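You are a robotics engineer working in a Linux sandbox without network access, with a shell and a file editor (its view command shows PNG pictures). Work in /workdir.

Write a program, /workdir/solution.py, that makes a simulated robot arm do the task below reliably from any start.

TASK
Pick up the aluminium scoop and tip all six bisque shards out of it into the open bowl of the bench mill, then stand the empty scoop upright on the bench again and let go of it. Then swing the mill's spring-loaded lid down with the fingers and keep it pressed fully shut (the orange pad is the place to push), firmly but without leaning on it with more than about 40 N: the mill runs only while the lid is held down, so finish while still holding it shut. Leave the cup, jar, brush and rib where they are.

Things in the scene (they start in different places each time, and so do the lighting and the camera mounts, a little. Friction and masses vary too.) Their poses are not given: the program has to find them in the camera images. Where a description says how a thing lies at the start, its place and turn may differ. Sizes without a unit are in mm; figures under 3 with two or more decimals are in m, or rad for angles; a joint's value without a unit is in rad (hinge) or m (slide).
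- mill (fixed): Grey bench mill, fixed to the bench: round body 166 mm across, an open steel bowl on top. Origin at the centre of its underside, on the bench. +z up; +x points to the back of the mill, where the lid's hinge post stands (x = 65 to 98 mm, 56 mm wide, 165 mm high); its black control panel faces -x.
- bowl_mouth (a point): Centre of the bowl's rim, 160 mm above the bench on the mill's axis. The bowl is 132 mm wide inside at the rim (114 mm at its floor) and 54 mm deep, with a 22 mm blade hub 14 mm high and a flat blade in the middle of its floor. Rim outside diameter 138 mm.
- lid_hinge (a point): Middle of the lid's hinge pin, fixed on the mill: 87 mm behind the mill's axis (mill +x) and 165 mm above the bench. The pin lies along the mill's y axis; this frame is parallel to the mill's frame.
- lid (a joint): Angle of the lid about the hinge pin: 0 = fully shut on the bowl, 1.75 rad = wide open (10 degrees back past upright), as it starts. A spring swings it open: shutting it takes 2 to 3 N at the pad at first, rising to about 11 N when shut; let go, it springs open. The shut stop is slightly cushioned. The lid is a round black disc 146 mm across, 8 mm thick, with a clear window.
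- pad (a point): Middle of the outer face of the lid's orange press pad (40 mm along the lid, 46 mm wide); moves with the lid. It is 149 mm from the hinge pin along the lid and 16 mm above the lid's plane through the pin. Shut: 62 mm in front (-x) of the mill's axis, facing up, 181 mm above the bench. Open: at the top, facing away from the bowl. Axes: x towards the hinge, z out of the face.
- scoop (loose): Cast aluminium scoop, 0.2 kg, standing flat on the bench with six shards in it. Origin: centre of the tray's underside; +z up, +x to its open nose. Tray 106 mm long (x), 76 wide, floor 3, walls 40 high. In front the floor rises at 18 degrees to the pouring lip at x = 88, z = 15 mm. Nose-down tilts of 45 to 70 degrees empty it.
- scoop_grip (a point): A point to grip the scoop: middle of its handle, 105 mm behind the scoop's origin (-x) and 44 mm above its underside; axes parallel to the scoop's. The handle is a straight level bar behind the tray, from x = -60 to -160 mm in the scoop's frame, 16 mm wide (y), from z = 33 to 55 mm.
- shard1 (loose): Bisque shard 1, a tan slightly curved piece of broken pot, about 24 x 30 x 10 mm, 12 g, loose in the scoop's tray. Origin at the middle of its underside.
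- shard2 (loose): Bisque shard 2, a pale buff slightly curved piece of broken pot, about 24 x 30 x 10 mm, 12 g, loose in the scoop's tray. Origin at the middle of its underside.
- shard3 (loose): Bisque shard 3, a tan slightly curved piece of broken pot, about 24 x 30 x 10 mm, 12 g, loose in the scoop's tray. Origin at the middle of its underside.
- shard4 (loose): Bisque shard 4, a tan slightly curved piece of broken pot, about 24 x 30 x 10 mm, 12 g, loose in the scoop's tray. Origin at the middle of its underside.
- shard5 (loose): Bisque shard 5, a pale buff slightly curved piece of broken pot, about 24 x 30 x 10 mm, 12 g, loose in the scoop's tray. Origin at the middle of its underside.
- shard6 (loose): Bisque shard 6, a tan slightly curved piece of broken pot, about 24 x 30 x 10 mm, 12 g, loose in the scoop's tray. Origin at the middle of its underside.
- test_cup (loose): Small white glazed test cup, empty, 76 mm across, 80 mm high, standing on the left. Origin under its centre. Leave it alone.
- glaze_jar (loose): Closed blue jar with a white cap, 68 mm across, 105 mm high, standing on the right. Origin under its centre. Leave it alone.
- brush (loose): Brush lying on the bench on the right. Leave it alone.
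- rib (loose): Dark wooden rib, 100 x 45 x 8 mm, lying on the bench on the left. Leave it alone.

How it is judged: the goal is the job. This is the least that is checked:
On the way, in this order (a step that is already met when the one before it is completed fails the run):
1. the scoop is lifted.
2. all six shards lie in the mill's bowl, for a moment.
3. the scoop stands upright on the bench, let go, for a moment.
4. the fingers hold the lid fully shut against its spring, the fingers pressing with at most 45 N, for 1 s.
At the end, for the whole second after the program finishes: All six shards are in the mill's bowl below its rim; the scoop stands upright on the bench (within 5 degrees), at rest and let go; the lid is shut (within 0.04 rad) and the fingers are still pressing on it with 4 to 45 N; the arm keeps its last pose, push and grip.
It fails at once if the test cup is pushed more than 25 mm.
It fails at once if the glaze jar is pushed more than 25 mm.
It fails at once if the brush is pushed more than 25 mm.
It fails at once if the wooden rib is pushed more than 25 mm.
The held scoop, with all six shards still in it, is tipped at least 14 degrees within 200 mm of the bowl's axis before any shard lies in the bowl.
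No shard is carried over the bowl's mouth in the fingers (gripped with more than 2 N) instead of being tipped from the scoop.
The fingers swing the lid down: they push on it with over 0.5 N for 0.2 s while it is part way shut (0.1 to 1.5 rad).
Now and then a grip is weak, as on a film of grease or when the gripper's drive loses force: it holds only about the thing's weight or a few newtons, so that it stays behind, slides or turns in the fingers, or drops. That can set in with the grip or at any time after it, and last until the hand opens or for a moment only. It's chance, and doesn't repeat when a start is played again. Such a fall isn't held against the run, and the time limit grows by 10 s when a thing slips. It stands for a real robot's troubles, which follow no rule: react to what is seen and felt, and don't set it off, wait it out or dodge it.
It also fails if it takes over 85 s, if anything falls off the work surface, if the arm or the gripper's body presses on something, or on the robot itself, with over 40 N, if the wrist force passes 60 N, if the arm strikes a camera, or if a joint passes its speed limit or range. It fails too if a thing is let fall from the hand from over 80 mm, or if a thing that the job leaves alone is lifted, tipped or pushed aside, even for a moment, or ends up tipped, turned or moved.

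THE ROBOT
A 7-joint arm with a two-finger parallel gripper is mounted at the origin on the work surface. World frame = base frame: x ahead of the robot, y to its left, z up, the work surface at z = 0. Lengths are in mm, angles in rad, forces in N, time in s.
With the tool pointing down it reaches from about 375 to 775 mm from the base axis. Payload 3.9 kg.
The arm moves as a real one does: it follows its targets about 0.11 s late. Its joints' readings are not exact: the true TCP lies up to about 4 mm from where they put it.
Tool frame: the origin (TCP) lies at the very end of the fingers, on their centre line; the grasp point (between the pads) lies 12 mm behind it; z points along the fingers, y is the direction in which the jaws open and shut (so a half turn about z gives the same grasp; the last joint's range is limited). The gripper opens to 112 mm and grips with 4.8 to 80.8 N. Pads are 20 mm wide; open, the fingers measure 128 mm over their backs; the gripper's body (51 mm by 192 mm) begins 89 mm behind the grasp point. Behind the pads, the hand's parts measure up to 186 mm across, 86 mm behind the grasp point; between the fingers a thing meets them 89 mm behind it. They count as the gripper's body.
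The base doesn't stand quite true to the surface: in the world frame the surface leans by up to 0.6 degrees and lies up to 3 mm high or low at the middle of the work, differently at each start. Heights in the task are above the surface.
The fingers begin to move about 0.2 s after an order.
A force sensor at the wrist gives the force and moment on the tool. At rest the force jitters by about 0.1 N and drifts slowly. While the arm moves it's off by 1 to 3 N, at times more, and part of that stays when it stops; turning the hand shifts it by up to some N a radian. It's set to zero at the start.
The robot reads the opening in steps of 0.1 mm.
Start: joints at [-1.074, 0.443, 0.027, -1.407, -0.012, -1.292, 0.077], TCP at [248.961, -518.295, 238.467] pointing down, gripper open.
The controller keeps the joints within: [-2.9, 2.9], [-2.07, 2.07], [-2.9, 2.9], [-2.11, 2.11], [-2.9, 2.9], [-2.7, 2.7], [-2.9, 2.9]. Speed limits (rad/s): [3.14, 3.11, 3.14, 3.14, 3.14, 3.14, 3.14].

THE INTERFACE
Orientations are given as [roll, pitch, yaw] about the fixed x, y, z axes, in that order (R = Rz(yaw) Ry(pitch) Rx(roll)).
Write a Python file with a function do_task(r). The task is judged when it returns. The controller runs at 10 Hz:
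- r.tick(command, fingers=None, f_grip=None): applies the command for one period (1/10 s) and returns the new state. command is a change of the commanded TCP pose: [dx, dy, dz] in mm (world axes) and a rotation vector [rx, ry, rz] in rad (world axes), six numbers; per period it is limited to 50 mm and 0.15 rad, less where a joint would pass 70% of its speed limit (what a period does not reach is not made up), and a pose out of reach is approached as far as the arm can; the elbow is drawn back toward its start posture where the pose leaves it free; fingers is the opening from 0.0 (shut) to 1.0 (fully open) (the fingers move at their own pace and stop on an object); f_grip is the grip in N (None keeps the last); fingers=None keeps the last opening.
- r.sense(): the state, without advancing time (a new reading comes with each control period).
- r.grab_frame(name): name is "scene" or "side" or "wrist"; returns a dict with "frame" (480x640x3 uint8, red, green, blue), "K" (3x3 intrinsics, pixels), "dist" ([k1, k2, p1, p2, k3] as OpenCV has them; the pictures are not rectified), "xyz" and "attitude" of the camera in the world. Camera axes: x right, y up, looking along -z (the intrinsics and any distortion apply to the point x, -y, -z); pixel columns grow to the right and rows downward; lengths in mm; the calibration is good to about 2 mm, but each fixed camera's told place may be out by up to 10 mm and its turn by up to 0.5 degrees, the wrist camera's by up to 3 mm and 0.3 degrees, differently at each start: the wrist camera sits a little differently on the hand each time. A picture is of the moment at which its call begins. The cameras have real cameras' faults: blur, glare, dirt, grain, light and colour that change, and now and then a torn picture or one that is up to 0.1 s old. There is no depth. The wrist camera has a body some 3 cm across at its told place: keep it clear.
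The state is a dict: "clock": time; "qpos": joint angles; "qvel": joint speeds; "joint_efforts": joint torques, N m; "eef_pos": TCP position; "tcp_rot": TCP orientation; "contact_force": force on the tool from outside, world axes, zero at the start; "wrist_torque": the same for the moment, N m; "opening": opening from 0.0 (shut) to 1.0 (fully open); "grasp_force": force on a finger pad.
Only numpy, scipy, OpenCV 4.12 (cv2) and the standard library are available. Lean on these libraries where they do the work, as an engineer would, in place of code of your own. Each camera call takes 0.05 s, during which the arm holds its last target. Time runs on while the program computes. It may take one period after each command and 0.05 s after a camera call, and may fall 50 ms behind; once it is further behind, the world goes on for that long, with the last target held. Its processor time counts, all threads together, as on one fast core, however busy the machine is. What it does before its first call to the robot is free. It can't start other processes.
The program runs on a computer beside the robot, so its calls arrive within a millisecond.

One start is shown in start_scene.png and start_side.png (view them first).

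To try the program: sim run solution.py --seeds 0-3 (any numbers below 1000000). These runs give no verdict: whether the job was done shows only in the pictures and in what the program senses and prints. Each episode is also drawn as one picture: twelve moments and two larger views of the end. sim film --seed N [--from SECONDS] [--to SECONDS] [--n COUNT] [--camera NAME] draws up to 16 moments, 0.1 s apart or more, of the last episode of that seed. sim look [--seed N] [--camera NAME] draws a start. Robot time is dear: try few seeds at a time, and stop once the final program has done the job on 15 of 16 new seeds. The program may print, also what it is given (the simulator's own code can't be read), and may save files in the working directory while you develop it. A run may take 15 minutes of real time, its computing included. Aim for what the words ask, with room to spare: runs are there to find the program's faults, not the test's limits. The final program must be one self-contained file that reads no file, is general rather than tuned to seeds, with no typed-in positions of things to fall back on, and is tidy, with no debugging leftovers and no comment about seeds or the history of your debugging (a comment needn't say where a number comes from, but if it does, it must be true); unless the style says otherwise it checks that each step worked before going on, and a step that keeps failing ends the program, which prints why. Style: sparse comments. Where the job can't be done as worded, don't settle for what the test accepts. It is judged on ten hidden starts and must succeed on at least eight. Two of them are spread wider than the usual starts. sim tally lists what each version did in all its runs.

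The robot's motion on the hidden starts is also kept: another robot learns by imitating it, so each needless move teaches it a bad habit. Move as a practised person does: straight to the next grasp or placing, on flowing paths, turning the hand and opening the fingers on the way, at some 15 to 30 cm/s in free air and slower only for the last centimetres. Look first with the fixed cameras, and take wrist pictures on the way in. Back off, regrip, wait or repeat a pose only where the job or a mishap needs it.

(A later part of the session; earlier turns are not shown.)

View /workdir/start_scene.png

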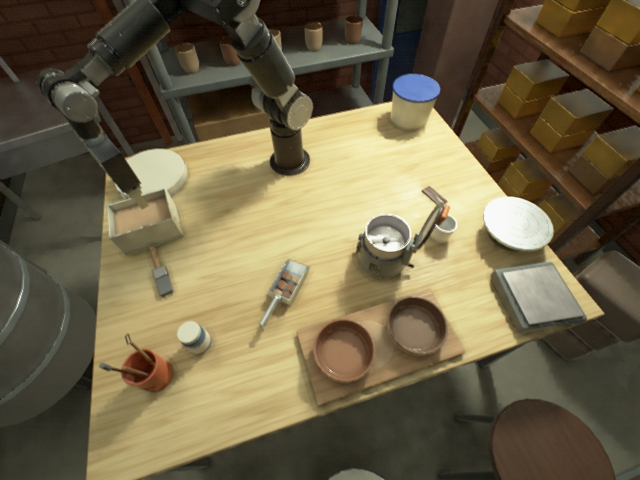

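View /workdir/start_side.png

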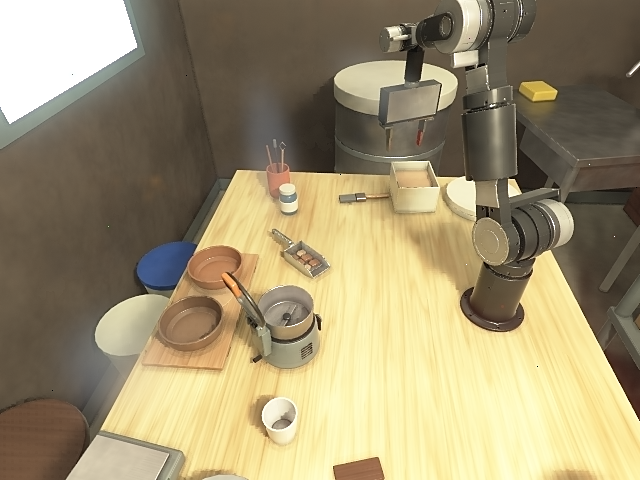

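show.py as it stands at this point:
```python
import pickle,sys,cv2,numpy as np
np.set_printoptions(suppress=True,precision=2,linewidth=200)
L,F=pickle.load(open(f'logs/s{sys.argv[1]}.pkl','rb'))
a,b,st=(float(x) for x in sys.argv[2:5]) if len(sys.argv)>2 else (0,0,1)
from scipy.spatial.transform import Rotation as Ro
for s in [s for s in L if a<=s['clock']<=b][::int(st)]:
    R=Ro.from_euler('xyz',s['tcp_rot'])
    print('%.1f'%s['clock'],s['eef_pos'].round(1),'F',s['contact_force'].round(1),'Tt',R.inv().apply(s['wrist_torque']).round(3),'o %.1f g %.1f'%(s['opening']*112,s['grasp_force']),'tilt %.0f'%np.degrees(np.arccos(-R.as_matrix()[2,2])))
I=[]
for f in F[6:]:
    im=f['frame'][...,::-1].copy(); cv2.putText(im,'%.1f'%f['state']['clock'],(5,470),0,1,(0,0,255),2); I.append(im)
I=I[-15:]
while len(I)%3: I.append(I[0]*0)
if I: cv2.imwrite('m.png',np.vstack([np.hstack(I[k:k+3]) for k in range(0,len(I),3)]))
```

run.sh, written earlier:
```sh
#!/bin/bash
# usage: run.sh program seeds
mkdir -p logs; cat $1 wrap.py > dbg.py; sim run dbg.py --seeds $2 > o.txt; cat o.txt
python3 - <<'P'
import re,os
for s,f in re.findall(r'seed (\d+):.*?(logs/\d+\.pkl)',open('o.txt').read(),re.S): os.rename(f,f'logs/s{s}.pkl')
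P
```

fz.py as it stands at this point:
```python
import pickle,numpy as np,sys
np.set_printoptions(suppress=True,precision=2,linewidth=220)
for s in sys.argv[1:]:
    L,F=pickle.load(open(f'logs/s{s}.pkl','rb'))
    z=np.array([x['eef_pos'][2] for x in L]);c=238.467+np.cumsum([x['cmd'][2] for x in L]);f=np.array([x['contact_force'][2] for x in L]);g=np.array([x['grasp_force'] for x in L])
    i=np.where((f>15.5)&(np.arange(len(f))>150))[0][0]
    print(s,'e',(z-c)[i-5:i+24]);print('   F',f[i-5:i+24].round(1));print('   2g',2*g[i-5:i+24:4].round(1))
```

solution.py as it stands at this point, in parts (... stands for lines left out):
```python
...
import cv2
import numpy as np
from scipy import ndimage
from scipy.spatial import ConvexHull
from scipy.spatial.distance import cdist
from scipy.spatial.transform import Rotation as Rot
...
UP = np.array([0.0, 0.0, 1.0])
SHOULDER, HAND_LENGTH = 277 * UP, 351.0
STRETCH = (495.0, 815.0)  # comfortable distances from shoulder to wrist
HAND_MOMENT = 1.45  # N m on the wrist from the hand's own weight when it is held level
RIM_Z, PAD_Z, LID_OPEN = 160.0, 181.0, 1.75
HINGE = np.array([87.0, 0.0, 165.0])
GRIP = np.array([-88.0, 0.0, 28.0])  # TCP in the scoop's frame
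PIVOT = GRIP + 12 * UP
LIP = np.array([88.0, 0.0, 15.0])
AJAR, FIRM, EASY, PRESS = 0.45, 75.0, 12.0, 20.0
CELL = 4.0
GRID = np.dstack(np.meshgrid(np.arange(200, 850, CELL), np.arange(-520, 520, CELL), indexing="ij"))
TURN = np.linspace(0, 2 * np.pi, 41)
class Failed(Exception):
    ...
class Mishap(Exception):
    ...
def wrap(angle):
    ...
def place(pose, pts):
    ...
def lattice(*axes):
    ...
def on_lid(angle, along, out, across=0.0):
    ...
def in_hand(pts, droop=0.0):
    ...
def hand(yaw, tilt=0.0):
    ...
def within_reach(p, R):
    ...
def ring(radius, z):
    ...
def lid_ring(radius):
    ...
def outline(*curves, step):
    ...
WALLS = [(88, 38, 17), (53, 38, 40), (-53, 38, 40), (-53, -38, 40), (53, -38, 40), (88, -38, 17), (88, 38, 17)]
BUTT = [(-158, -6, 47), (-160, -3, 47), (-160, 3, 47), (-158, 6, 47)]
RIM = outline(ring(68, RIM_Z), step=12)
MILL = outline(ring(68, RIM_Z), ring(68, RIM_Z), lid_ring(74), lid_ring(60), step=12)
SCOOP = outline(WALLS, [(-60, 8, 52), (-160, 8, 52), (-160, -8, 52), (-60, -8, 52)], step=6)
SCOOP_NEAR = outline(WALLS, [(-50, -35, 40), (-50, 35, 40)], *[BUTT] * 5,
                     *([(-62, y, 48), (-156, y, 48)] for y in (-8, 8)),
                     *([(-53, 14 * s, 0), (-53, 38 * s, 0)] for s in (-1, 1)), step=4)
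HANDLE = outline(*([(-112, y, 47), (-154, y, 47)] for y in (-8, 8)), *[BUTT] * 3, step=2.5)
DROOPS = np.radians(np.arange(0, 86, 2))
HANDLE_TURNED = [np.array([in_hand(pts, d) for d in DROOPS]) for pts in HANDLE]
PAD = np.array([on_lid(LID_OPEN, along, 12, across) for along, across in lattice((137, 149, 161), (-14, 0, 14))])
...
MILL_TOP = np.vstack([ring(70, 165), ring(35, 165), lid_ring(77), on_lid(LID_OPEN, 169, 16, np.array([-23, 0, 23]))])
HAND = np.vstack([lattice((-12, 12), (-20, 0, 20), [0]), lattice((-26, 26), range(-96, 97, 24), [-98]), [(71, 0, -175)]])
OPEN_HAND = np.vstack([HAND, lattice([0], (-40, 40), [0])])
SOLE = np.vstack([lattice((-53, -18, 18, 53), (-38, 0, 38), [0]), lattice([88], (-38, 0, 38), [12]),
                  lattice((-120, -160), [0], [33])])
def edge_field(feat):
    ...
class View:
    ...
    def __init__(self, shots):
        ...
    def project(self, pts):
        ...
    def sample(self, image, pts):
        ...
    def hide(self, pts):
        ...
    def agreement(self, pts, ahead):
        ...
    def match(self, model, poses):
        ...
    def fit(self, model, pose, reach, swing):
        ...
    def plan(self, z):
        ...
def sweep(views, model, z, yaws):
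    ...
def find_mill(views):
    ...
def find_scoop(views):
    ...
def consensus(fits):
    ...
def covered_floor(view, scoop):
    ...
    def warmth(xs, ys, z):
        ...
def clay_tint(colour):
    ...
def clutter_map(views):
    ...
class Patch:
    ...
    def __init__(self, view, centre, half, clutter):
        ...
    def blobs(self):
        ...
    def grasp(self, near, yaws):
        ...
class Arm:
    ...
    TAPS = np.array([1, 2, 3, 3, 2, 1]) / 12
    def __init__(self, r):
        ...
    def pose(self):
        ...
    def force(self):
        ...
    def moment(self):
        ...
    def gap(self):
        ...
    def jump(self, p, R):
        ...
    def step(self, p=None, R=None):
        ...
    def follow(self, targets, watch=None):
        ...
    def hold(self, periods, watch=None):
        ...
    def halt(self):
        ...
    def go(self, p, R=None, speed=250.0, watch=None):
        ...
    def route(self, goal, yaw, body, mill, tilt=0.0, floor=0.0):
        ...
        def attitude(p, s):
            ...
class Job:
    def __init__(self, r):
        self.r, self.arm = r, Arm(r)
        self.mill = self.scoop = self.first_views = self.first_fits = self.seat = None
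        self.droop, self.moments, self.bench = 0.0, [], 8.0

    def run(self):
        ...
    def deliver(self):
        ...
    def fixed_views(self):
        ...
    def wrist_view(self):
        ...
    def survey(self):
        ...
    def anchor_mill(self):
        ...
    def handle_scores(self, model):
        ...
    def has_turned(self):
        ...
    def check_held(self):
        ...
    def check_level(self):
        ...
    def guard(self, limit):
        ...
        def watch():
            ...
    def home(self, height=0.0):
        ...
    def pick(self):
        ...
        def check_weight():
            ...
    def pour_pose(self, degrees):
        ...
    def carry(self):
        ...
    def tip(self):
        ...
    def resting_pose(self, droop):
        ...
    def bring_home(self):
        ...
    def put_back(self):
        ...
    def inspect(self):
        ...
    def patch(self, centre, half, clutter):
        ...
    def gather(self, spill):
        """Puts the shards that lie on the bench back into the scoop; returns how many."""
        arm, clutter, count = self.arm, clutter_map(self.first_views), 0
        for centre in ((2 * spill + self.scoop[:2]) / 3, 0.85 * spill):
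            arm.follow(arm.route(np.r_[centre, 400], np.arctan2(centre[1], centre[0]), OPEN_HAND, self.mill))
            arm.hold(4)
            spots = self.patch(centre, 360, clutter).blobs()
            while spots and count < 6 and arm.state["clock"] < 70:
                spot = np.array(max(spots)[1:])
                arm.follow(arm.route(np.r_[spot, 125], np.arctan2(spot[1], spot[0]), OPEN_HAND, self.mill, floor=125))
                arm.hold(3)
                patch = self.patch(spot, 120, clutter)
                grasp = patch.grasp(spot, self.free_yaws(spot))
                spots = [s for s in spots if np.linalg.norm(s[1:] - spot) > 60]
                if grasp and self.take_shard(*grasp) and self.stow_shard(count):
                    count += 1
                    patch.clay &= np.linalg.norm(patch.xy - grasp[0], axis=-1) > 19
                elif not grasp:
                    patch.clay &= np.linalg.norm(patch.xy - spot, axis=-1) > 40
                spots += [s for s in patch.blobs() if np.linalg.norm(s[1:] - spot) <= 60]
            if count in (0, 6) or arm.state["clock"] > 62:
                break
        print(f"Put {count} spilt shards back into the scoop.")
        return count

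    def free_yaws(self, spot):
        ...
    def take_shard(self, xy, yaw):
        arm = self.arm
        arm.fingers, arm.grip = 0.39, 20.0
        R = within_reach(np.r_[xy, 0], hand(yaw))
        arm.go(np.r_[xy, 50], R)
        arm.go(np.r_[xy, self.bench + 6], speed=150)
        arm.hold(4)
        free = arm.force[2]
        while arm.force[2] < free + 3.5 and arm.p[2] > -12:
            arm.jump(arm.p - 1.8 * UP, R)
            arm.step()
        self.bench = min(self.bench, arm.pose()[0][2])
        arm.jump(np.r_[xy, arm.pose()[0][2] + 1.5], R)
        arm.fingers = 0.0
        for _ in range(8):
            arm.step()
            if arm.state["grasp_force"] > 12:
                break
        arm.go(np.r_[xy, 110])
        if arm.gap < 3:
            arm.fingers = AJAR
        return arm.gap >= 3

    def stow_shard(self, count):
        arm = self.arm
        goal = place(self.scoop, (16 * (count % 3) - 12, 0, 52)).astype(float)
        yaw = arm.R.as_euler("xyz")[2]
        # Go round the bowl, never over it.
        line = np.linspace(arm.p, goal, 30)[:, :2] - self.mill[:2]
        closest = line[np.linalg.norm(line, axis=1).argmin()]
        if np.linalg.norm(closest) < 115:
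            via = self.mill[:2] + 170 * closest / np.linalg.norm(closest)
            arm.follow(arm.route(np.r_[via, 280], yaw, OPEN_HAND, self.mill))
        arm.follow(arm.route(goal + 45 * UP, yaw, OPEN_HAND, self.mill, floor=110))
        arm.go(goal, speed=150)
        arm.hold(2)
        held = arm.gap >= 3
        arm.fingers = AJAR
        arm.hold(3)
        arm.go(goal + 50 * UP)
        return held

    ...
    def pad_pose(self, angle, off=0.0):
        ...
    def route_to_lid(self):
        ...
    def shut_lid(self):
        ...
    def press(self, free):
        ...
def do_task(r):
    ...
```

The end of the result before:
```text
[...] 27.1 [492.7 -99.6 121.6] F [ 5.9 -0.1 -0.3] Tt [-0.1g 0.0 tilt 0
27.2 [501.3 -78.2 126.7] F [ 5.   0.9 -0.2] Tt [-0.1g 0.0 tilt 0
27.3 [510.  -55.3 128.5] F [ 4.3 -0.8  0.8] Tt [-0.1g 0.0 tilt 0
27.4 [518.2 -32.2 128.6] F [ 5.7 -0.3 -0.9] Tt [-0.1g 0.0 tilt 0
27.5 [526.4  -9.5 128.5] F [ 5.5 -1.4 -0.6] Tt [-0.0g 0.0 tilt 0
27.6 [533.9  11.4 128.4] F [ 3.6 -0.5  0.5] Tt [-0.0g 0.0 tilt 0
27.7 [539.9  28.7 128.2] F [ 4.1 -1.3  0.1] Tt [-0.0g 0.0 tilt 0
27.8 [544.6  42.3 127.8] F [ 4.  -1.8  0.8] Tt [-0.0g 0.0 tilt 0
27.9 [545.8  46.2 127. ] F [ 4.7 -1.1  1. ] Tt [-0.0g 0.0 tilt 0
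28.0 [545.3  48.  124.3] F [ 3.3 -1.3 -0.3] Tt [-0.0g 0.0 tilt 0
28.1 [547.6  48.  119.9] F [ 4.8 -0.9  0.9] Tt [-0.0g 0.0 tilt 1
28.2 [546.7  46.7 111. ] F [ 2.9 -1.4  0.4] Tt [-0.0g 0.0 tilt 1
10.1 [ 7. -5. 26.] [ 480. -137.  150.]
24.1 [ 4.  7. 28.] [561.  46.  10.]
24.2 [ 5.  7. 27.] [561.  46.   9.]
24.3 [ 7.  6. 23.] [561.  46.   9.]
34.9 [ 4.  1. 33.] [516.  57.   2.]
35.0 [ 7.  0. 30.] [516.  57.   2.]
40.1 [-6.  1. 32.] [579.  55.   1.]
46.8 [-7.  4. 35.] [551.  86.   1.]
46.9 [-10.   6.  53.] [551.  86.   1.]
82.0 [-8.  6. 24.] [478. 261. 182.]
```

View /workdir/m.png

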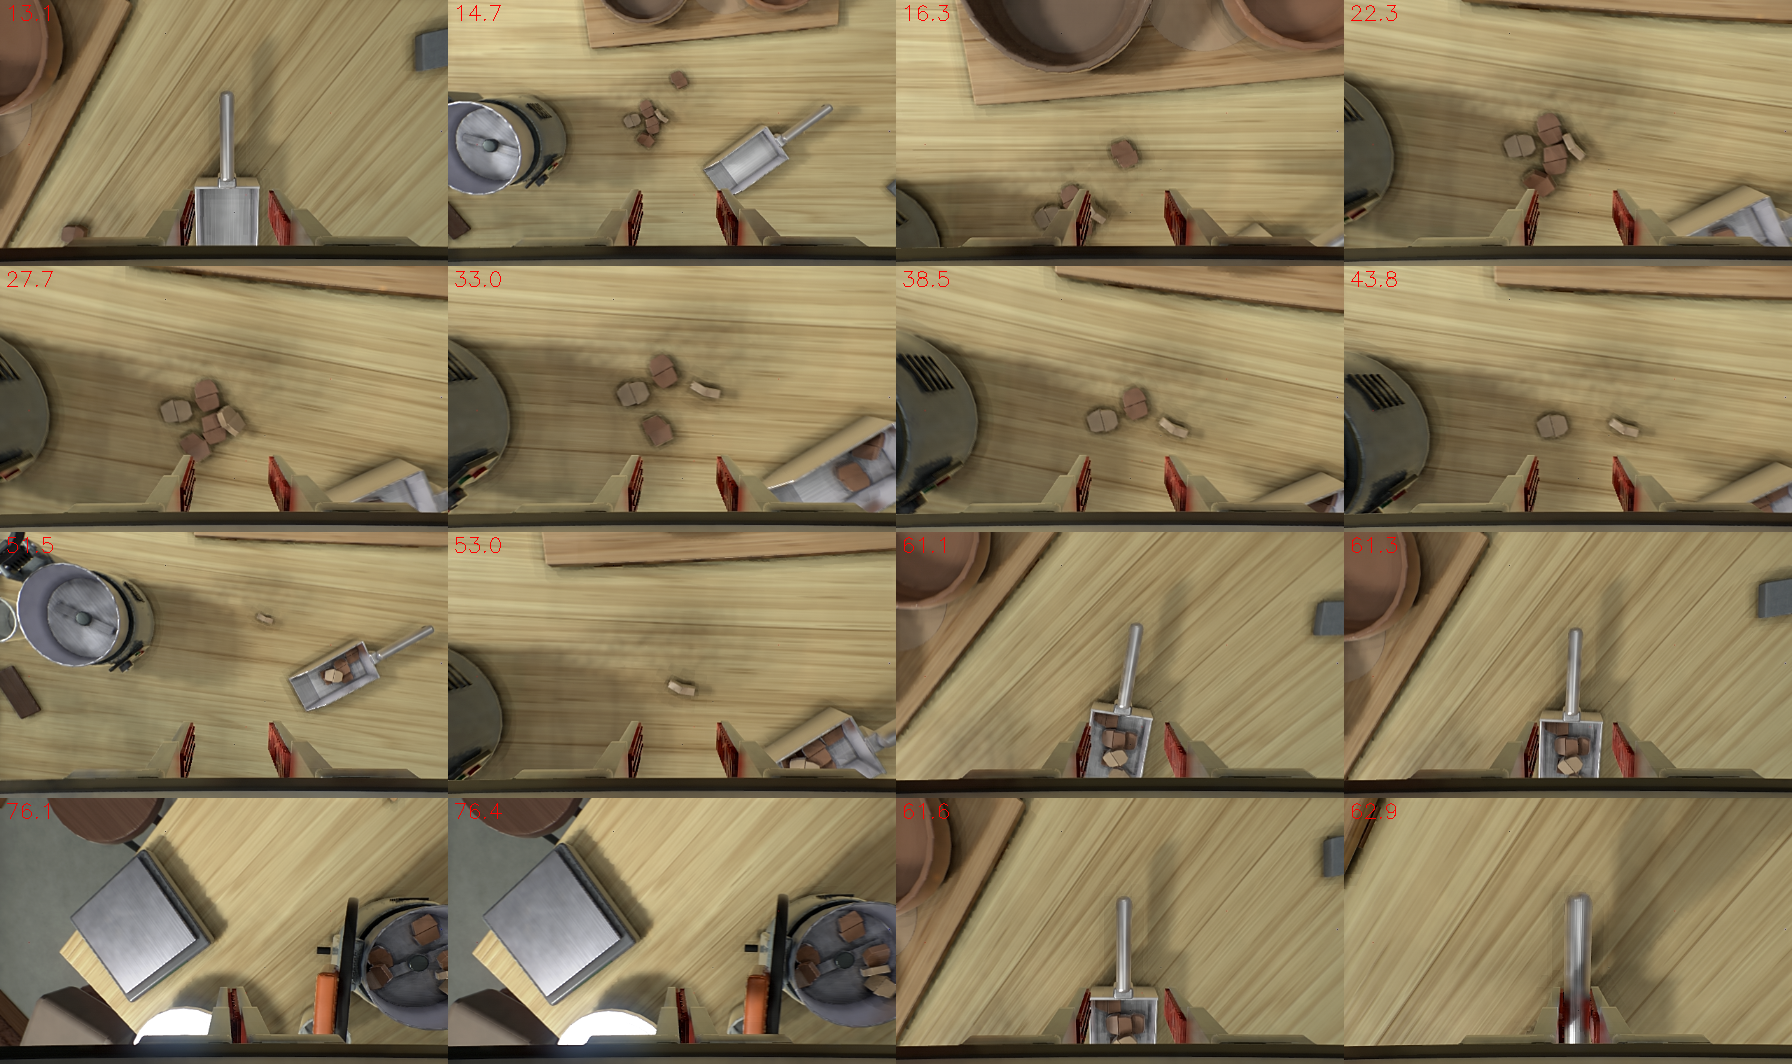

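```bash
cd /workdir; python3 - <<'E'
s=open('solution.py').read()
a=s.index("        arm.go(np.r_[xy, 50], R)");b=s.index("    def stow_shard")
s=s[:a]+'''        arm.go(np.r_[xy, 45], R)
        free = arm.force[2]
        # Feel for the bench, slowing down towards the height where it was last met.
        while arm.force[2] < free + 4 and arm.p[2] > -15:
            arm.step(arm.p - UP * np.clip(0.35 * (arm.p[2] - self.bench - 8), 1.6, 12))
        height = arm.pose()[0][2]
        self.bench = min(self.bench, height)
        arm.jump(np.r_[xy, height + 2], R)
        arm.fingers, gap = 0.0, np.inf
        arm.hold(3)
        while gap - arm.gap > 1:
            gap = arm.gap
            arm.step()
        arm.go(np.r_[xy, 110])
        if arm.gap < 3:
            arm.fingers = AJAR
        return arm.gap >= 3

'''+s[b:]
s=s.replace("spots += [s for s in patch.blobs() if np.linalg.norm(s[1:] - spot) <= 60]","spots += [s for s in patch.blobs() if all(np.hypot(s[1] - x, s[2] - y) > 25 for _, x, y in spots)]")
s=s.replace('["clock"] < 70','["clock"] < 66').replace("self.bench = 0.0, [], 8.0","self.bench = 0.0, [], 5.0")
open('solution.py','w').write(s)
E
./run.sh solution.py 5 "(2.5,0.1)"; ./run.sh solution.py 0 "(1.2,99)"
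```

```text
seed 5: stopped at 28.21 s: the arm or the gripper's body pressed on something with over 40 N (gripper body/arm wrist3 on lid_c2) (28.21 s, 0.47 s of it while the program computed)
  peaks (forces smoothed over 0.04 s; joint_speed as a share of its limit): {'wrist_N': 46.59, 'joint_speed': 0.34}
  printed:
    Mishap: the scoop has turned in the fingers
    floor 0
    blobs [[33, 469, 311], [31, 597, -55], [18, 712, -22]]
    t 23.7 take [469. 321.] 1.37 True 29.2 1.0
    blobs [[9, 468, 300], [13, 476, 340]]
    logs/1799223688221022857.pkl
seed 5 drawn, picture: /workdir/pics/film_41_5.png
1 run
seed 0: stopped at 32.35 s: the force at the wrist passed 60 N (32.35 s, 0.38 s of it while the program computed)
  peaks (forces smoothed over 0.04 s; joint_speed as a share of its limit): {'wrist_N': 67.31, 'joint_speed': 0.26}
  printed:
    Mishap: the scoop has turned in the fingers
    floor 0
    blobs [[14, 330, -487], [22, 564, -157], [28, 592, -124], [31, 639, -171]]
    t 19.2 take [ 641. -173.] -0.78 True 25.6 0.4
    blobs [[23, 573, -168], [22, 593, -131], [15, 742, -196]]
    t 24.9 take [ 594. -128.] -0.99 False 0.4 0.4
    blobs [[21, 562, -156], [28, 594, -127]]
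    t 29.3 take [ 592. -127.] -0.73 True 24.5 0.4
    blobs [[15, 552, -136], [24, 576, -169]]
    logs/1799223735381488266.pkl
seed 0 drawn, picture: /workdir/pics/film_42_0.png
1 run
```

```bash
cd /workdir; python3 show.py 0 30.5 33 1; python3 show.py 0 22.5 25 1; python3 - <<'E'
import pickle,numpy as np,cv2
R=[]
for s in (5,0):
    L,F=pickle.load(open(f'logs/s{s}.pkl','rb'))
    W=[f for f in F if f['name']=='wrist' and f['state']['clock']>12][-5:]
    W=W+W[-1:]*(5-len(W))
    R.append(np.hstack([cv2.putText(cv2.resize(f['frame'][:380,:,::-1],None,fx=.6,fy=.6),'%.1f'%f['state']['clock'],(5,20),0,.7,(0,0,255)) for f in W]))
E=[cv2.resize(cv2.imread(f)[675:],(960,360)) for f in ('pics/film_41_5.png','pics/film_42_0.png')]
cv2.imwrite('m.png',np.vstack(R+[np.hstack(E)]))
E
```

View /workdir/m.png

```text
30.5 [ 543.3 -214.9   54. ] F [-3.1 -0.1 -0.2] Tt [-0.07 -0.08 -0.01] o 32.3 g 0.0 tilt 0
30.6 [ 543.4 -214.8   53. ] F [-3.4 -0.1  0.2] Tt [-0.08 -0.09 -0.01] o 44.2 g 0.0 tilt 0
30.7 [ 543.3 -214.9   53. ] F [-2.9 -0.   0. ] Tt [-0.07 -0.02 -0.02] o 49.7 g 0.1 tilt 0
30.8 [ 539.6 -214.3   55.8] F [-3.7  0.4 -1.3] Tt [-0.09 -0.14 -0.02] o 50.3 g 0.0 tilt 1
30.9 [ 539.9 -214.6   68.8] F [-3.1 -0.4 -0.5] Tt [-0.1  -0.09 -0.03] o 50.3 g 0.0 tilt 0
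31.0 [ 541.5 -215.3   86.7] F [-3.3 -0.1 -0.6] Tt [-0.11 -0.05 -0.02] o 50.3 g 0.0 tilt 0
31.1 [ 543.4 -213.6  103.1] F [-3.8 -0.6  0.4] Tt [-0.12 -0.07 -0.02] o 50.3 g 0.0 tilt 0
31.2 [ 547.3 -209.2  115.4] F [-2.8 -0.   0.9] Tt [-0.1  -0.1  -0.01] o 50.3 g 0.0 tilt 0
31.3 [ 552.2 -203.   122. ] F [-4.2 -0.7  0.9] Tt [-0.1  -0.12 -0.02] o 50.3 g 0.0 tilt 0
31.4 [ 557.4 -196.3  124.2] F [-5.5 -1.3  0.2] Tt [-0.12 -0.13 -0.03] o 50.3 g 0.0 tilt 0
31.5 [ 563.  -189.3  125.5] F [-5.5 -0.8  0.3] Tt [-0.1  -0.16 -0.04] o 50.3 g 0.0 tilt 0
31.6 [ 568.1 -182.8  126.8] F [-5.8 -0.5  0.5] Tt [-0.07 -0.16 -0.04] o 50.3 g 0.0 tilt 0
31.8 [ 572.8 -177.   128.1] F [-6.  -1.   0.4] Tt [-0.12 -0.2  -0.05] o 50.3 g 0.0 tilt 0
31.9 [ 574.1 -173.7  125.9] F [-6.8 -0.8  0.7] Tt [-0.09 -0.22 -0.04] o 50.3 g 0.0 tilt 0
32.0 [ 577.8 -171.4  118.9] F [-7.3 -1.3  0.7] Tt [-0.1  -0.23 -0.05] o 45.1 g 0.0 tilt 0
32.1 [ 582.7 -169.5  105.5] F [-6.1 -1.   1.2] Tt [-0.11 -0.16 -0.04] o 43.9 g 0.0 tilt 0
32.2 [ 584.8 -167.6   86. ] F [-6.7 -0.8  1.4] Tt [-0.09 -0.22 -0.04] o 43.6 g 0.0 tilt 0
32.3 [ 586.6 -167.7   65.5] F [-6.5 -1.9 -1.2] Tt [-0.12 -0.2  -0.04] o 43.6 g 0.0 tilt 0
22.6 [ 596.8 -127.    82.3] F [-4.3  0.2  0.6] Tt [-0.09 -0.1  -0.02] o 43.6 g 0.0 tilt 0
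22.7 [ 597.1 -127.4   73.3] F [-3.1 -0.3  0.1] Tt [-0.08 -0.1  -0.  ] o 43.6 g 0.0 tilt 0
22.8 [ 597.4 -127.7   64.1] F [-2.5 -0.3  0.1] Tt [-0.07 -0.07 -0.01] o 43.6 g 0.0 tilt 0
22.9 [ 597.7 -128.    54.7] F [-1.1  1.1 -0.3] Tt [-0.06 -0.06 -0.01] o 43.6 g 0.0 tilt 0
23.0 [ 597.8 -128.2   45.3] F [-2.6  0.1 -0.5] Tt [-0.03 -0.04  0.01] o 43.6 g 0.0 tilt 0
23.1 [ 597.4 -128.2   35.8] F [-1.8 -0.   0.7] Tt [-0.04 -0.03  0.  ] o 43.6 g 0.0 tilt 0
23.2 [ 596.2 -128.2   26.9] F [-2.   0.7 -0.7] Tt [-0.04 -0.04 -0.02] o 43.6 g 0.0 tilt 0
23.3 [ 595.2 -128.3   20.5] F [-1.4  0.3 -0.3] Tt [-0.04 -0.03 -0.  ] o 43.6 g 0.0 tilt 0
23.4 [ 594.8 -128.3   16.4] F [-1.   0.4 -0.1] Tt [-0.04 -0.04 -0.  ] o 43.6 g 0.0 tilt 0
23.5 [ 594.8 -127.5   13.6] F [-1.1  0.1 -0. ] Tt [-0.03 -0.04 -0.  ] o 43.6 g 0.0 tilt 0
23.6 [ 594.9 -127.    11.4] F [-0.7  0.3  0. ] Tt [-0.03 -0.03 -0.01] o 43.6 g 0.0 tilt 0
23.7 [ 595.8 -127.6   10.2] F [-0.3  1.5  7.5] Tt [ 0.23 -0.16  0.03] o 43.6 g 3.7 tilt 0
23.8 [ 596.5 -128.     9.9] F [1.2 1.6 8.6] Tt [ 0.39 -0.09  0.02] o 43.6 g 4.1 tilt 0
23.9 [ 596.6 -128.2    9.8] F [1.3 1.4 8.7] Tt [ 0.4  -0.04  0.  ] o 43.6 g 4.1 tilt 0
24.0 [ 595.9 -129.1    9.6] F [-0.5 -0.6  0.9] Tt [-0.07  0.07 -0.01] o 36.0 g 0.5 tilt 0
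24.1 [ 594.4 -128.5    9. ] F [-1.1  0.5 -0.7] Tt [-0.08 -0.02 -0.01] o 24.1 g 0.5 tilt 0
24.2 [ 594.3 -128.9   10.2] F [-1.4  0.3 13. ] Tt [-0.14 -0.13  0.01] o 11.9 g 6.5 tilt 0
24.3 [ 594.8 -128.9   10.8] F [-0.8  0.4  9.3] Tt [ 0.05 -0.07 -0.  ] o 2.0 g 4.6 tilt 0
24.4 [ 594.9 -128.8   10.7] F [-1.7  0.6  9.9] Tt [-0.12 -0.2   0.01] o 0.4 g 5.0 tilt 0
24.5 [ 594.9 -128.9   10.7] F [-1.8  0.7 10.7] Tt [-0.11 -0.24  0.  ] o 0.4 g 5.4 tilt 0
24.6 [ 594.9 -128.8   10.8] F [-1.3  0.2  5.7] Tt [-0.1  -0.1   0.01] o 0.4 g 2.9 tilt 0
24.7 [ 593.9 -128.5   12. ] F [-1.2  0.4 -0.3] Tt [-0.03 -0.04  0.  ] o 0.4 g 0.0 tilt 0
24.8 [ 591.7 -128.    17.8] F [-1.5 -0.  -0.8] Tt [-0.01 -0.02 -0.01] o 0.4 g 0.0 tilt 0
24.9 [ 590.1 -127.9   30.4] F [-1.8  0.9 -0.8] Tt [-0.06 -0.05 -0.  ] o 0.4 g 0.0 tilt 1
25.0 [ 591.6 -128.2   49.7] F [-1.4 -0.1 -0.6] Tt [-0.01 -0.01  0.  ] o 0.4 g 0.0 tilt 0
```

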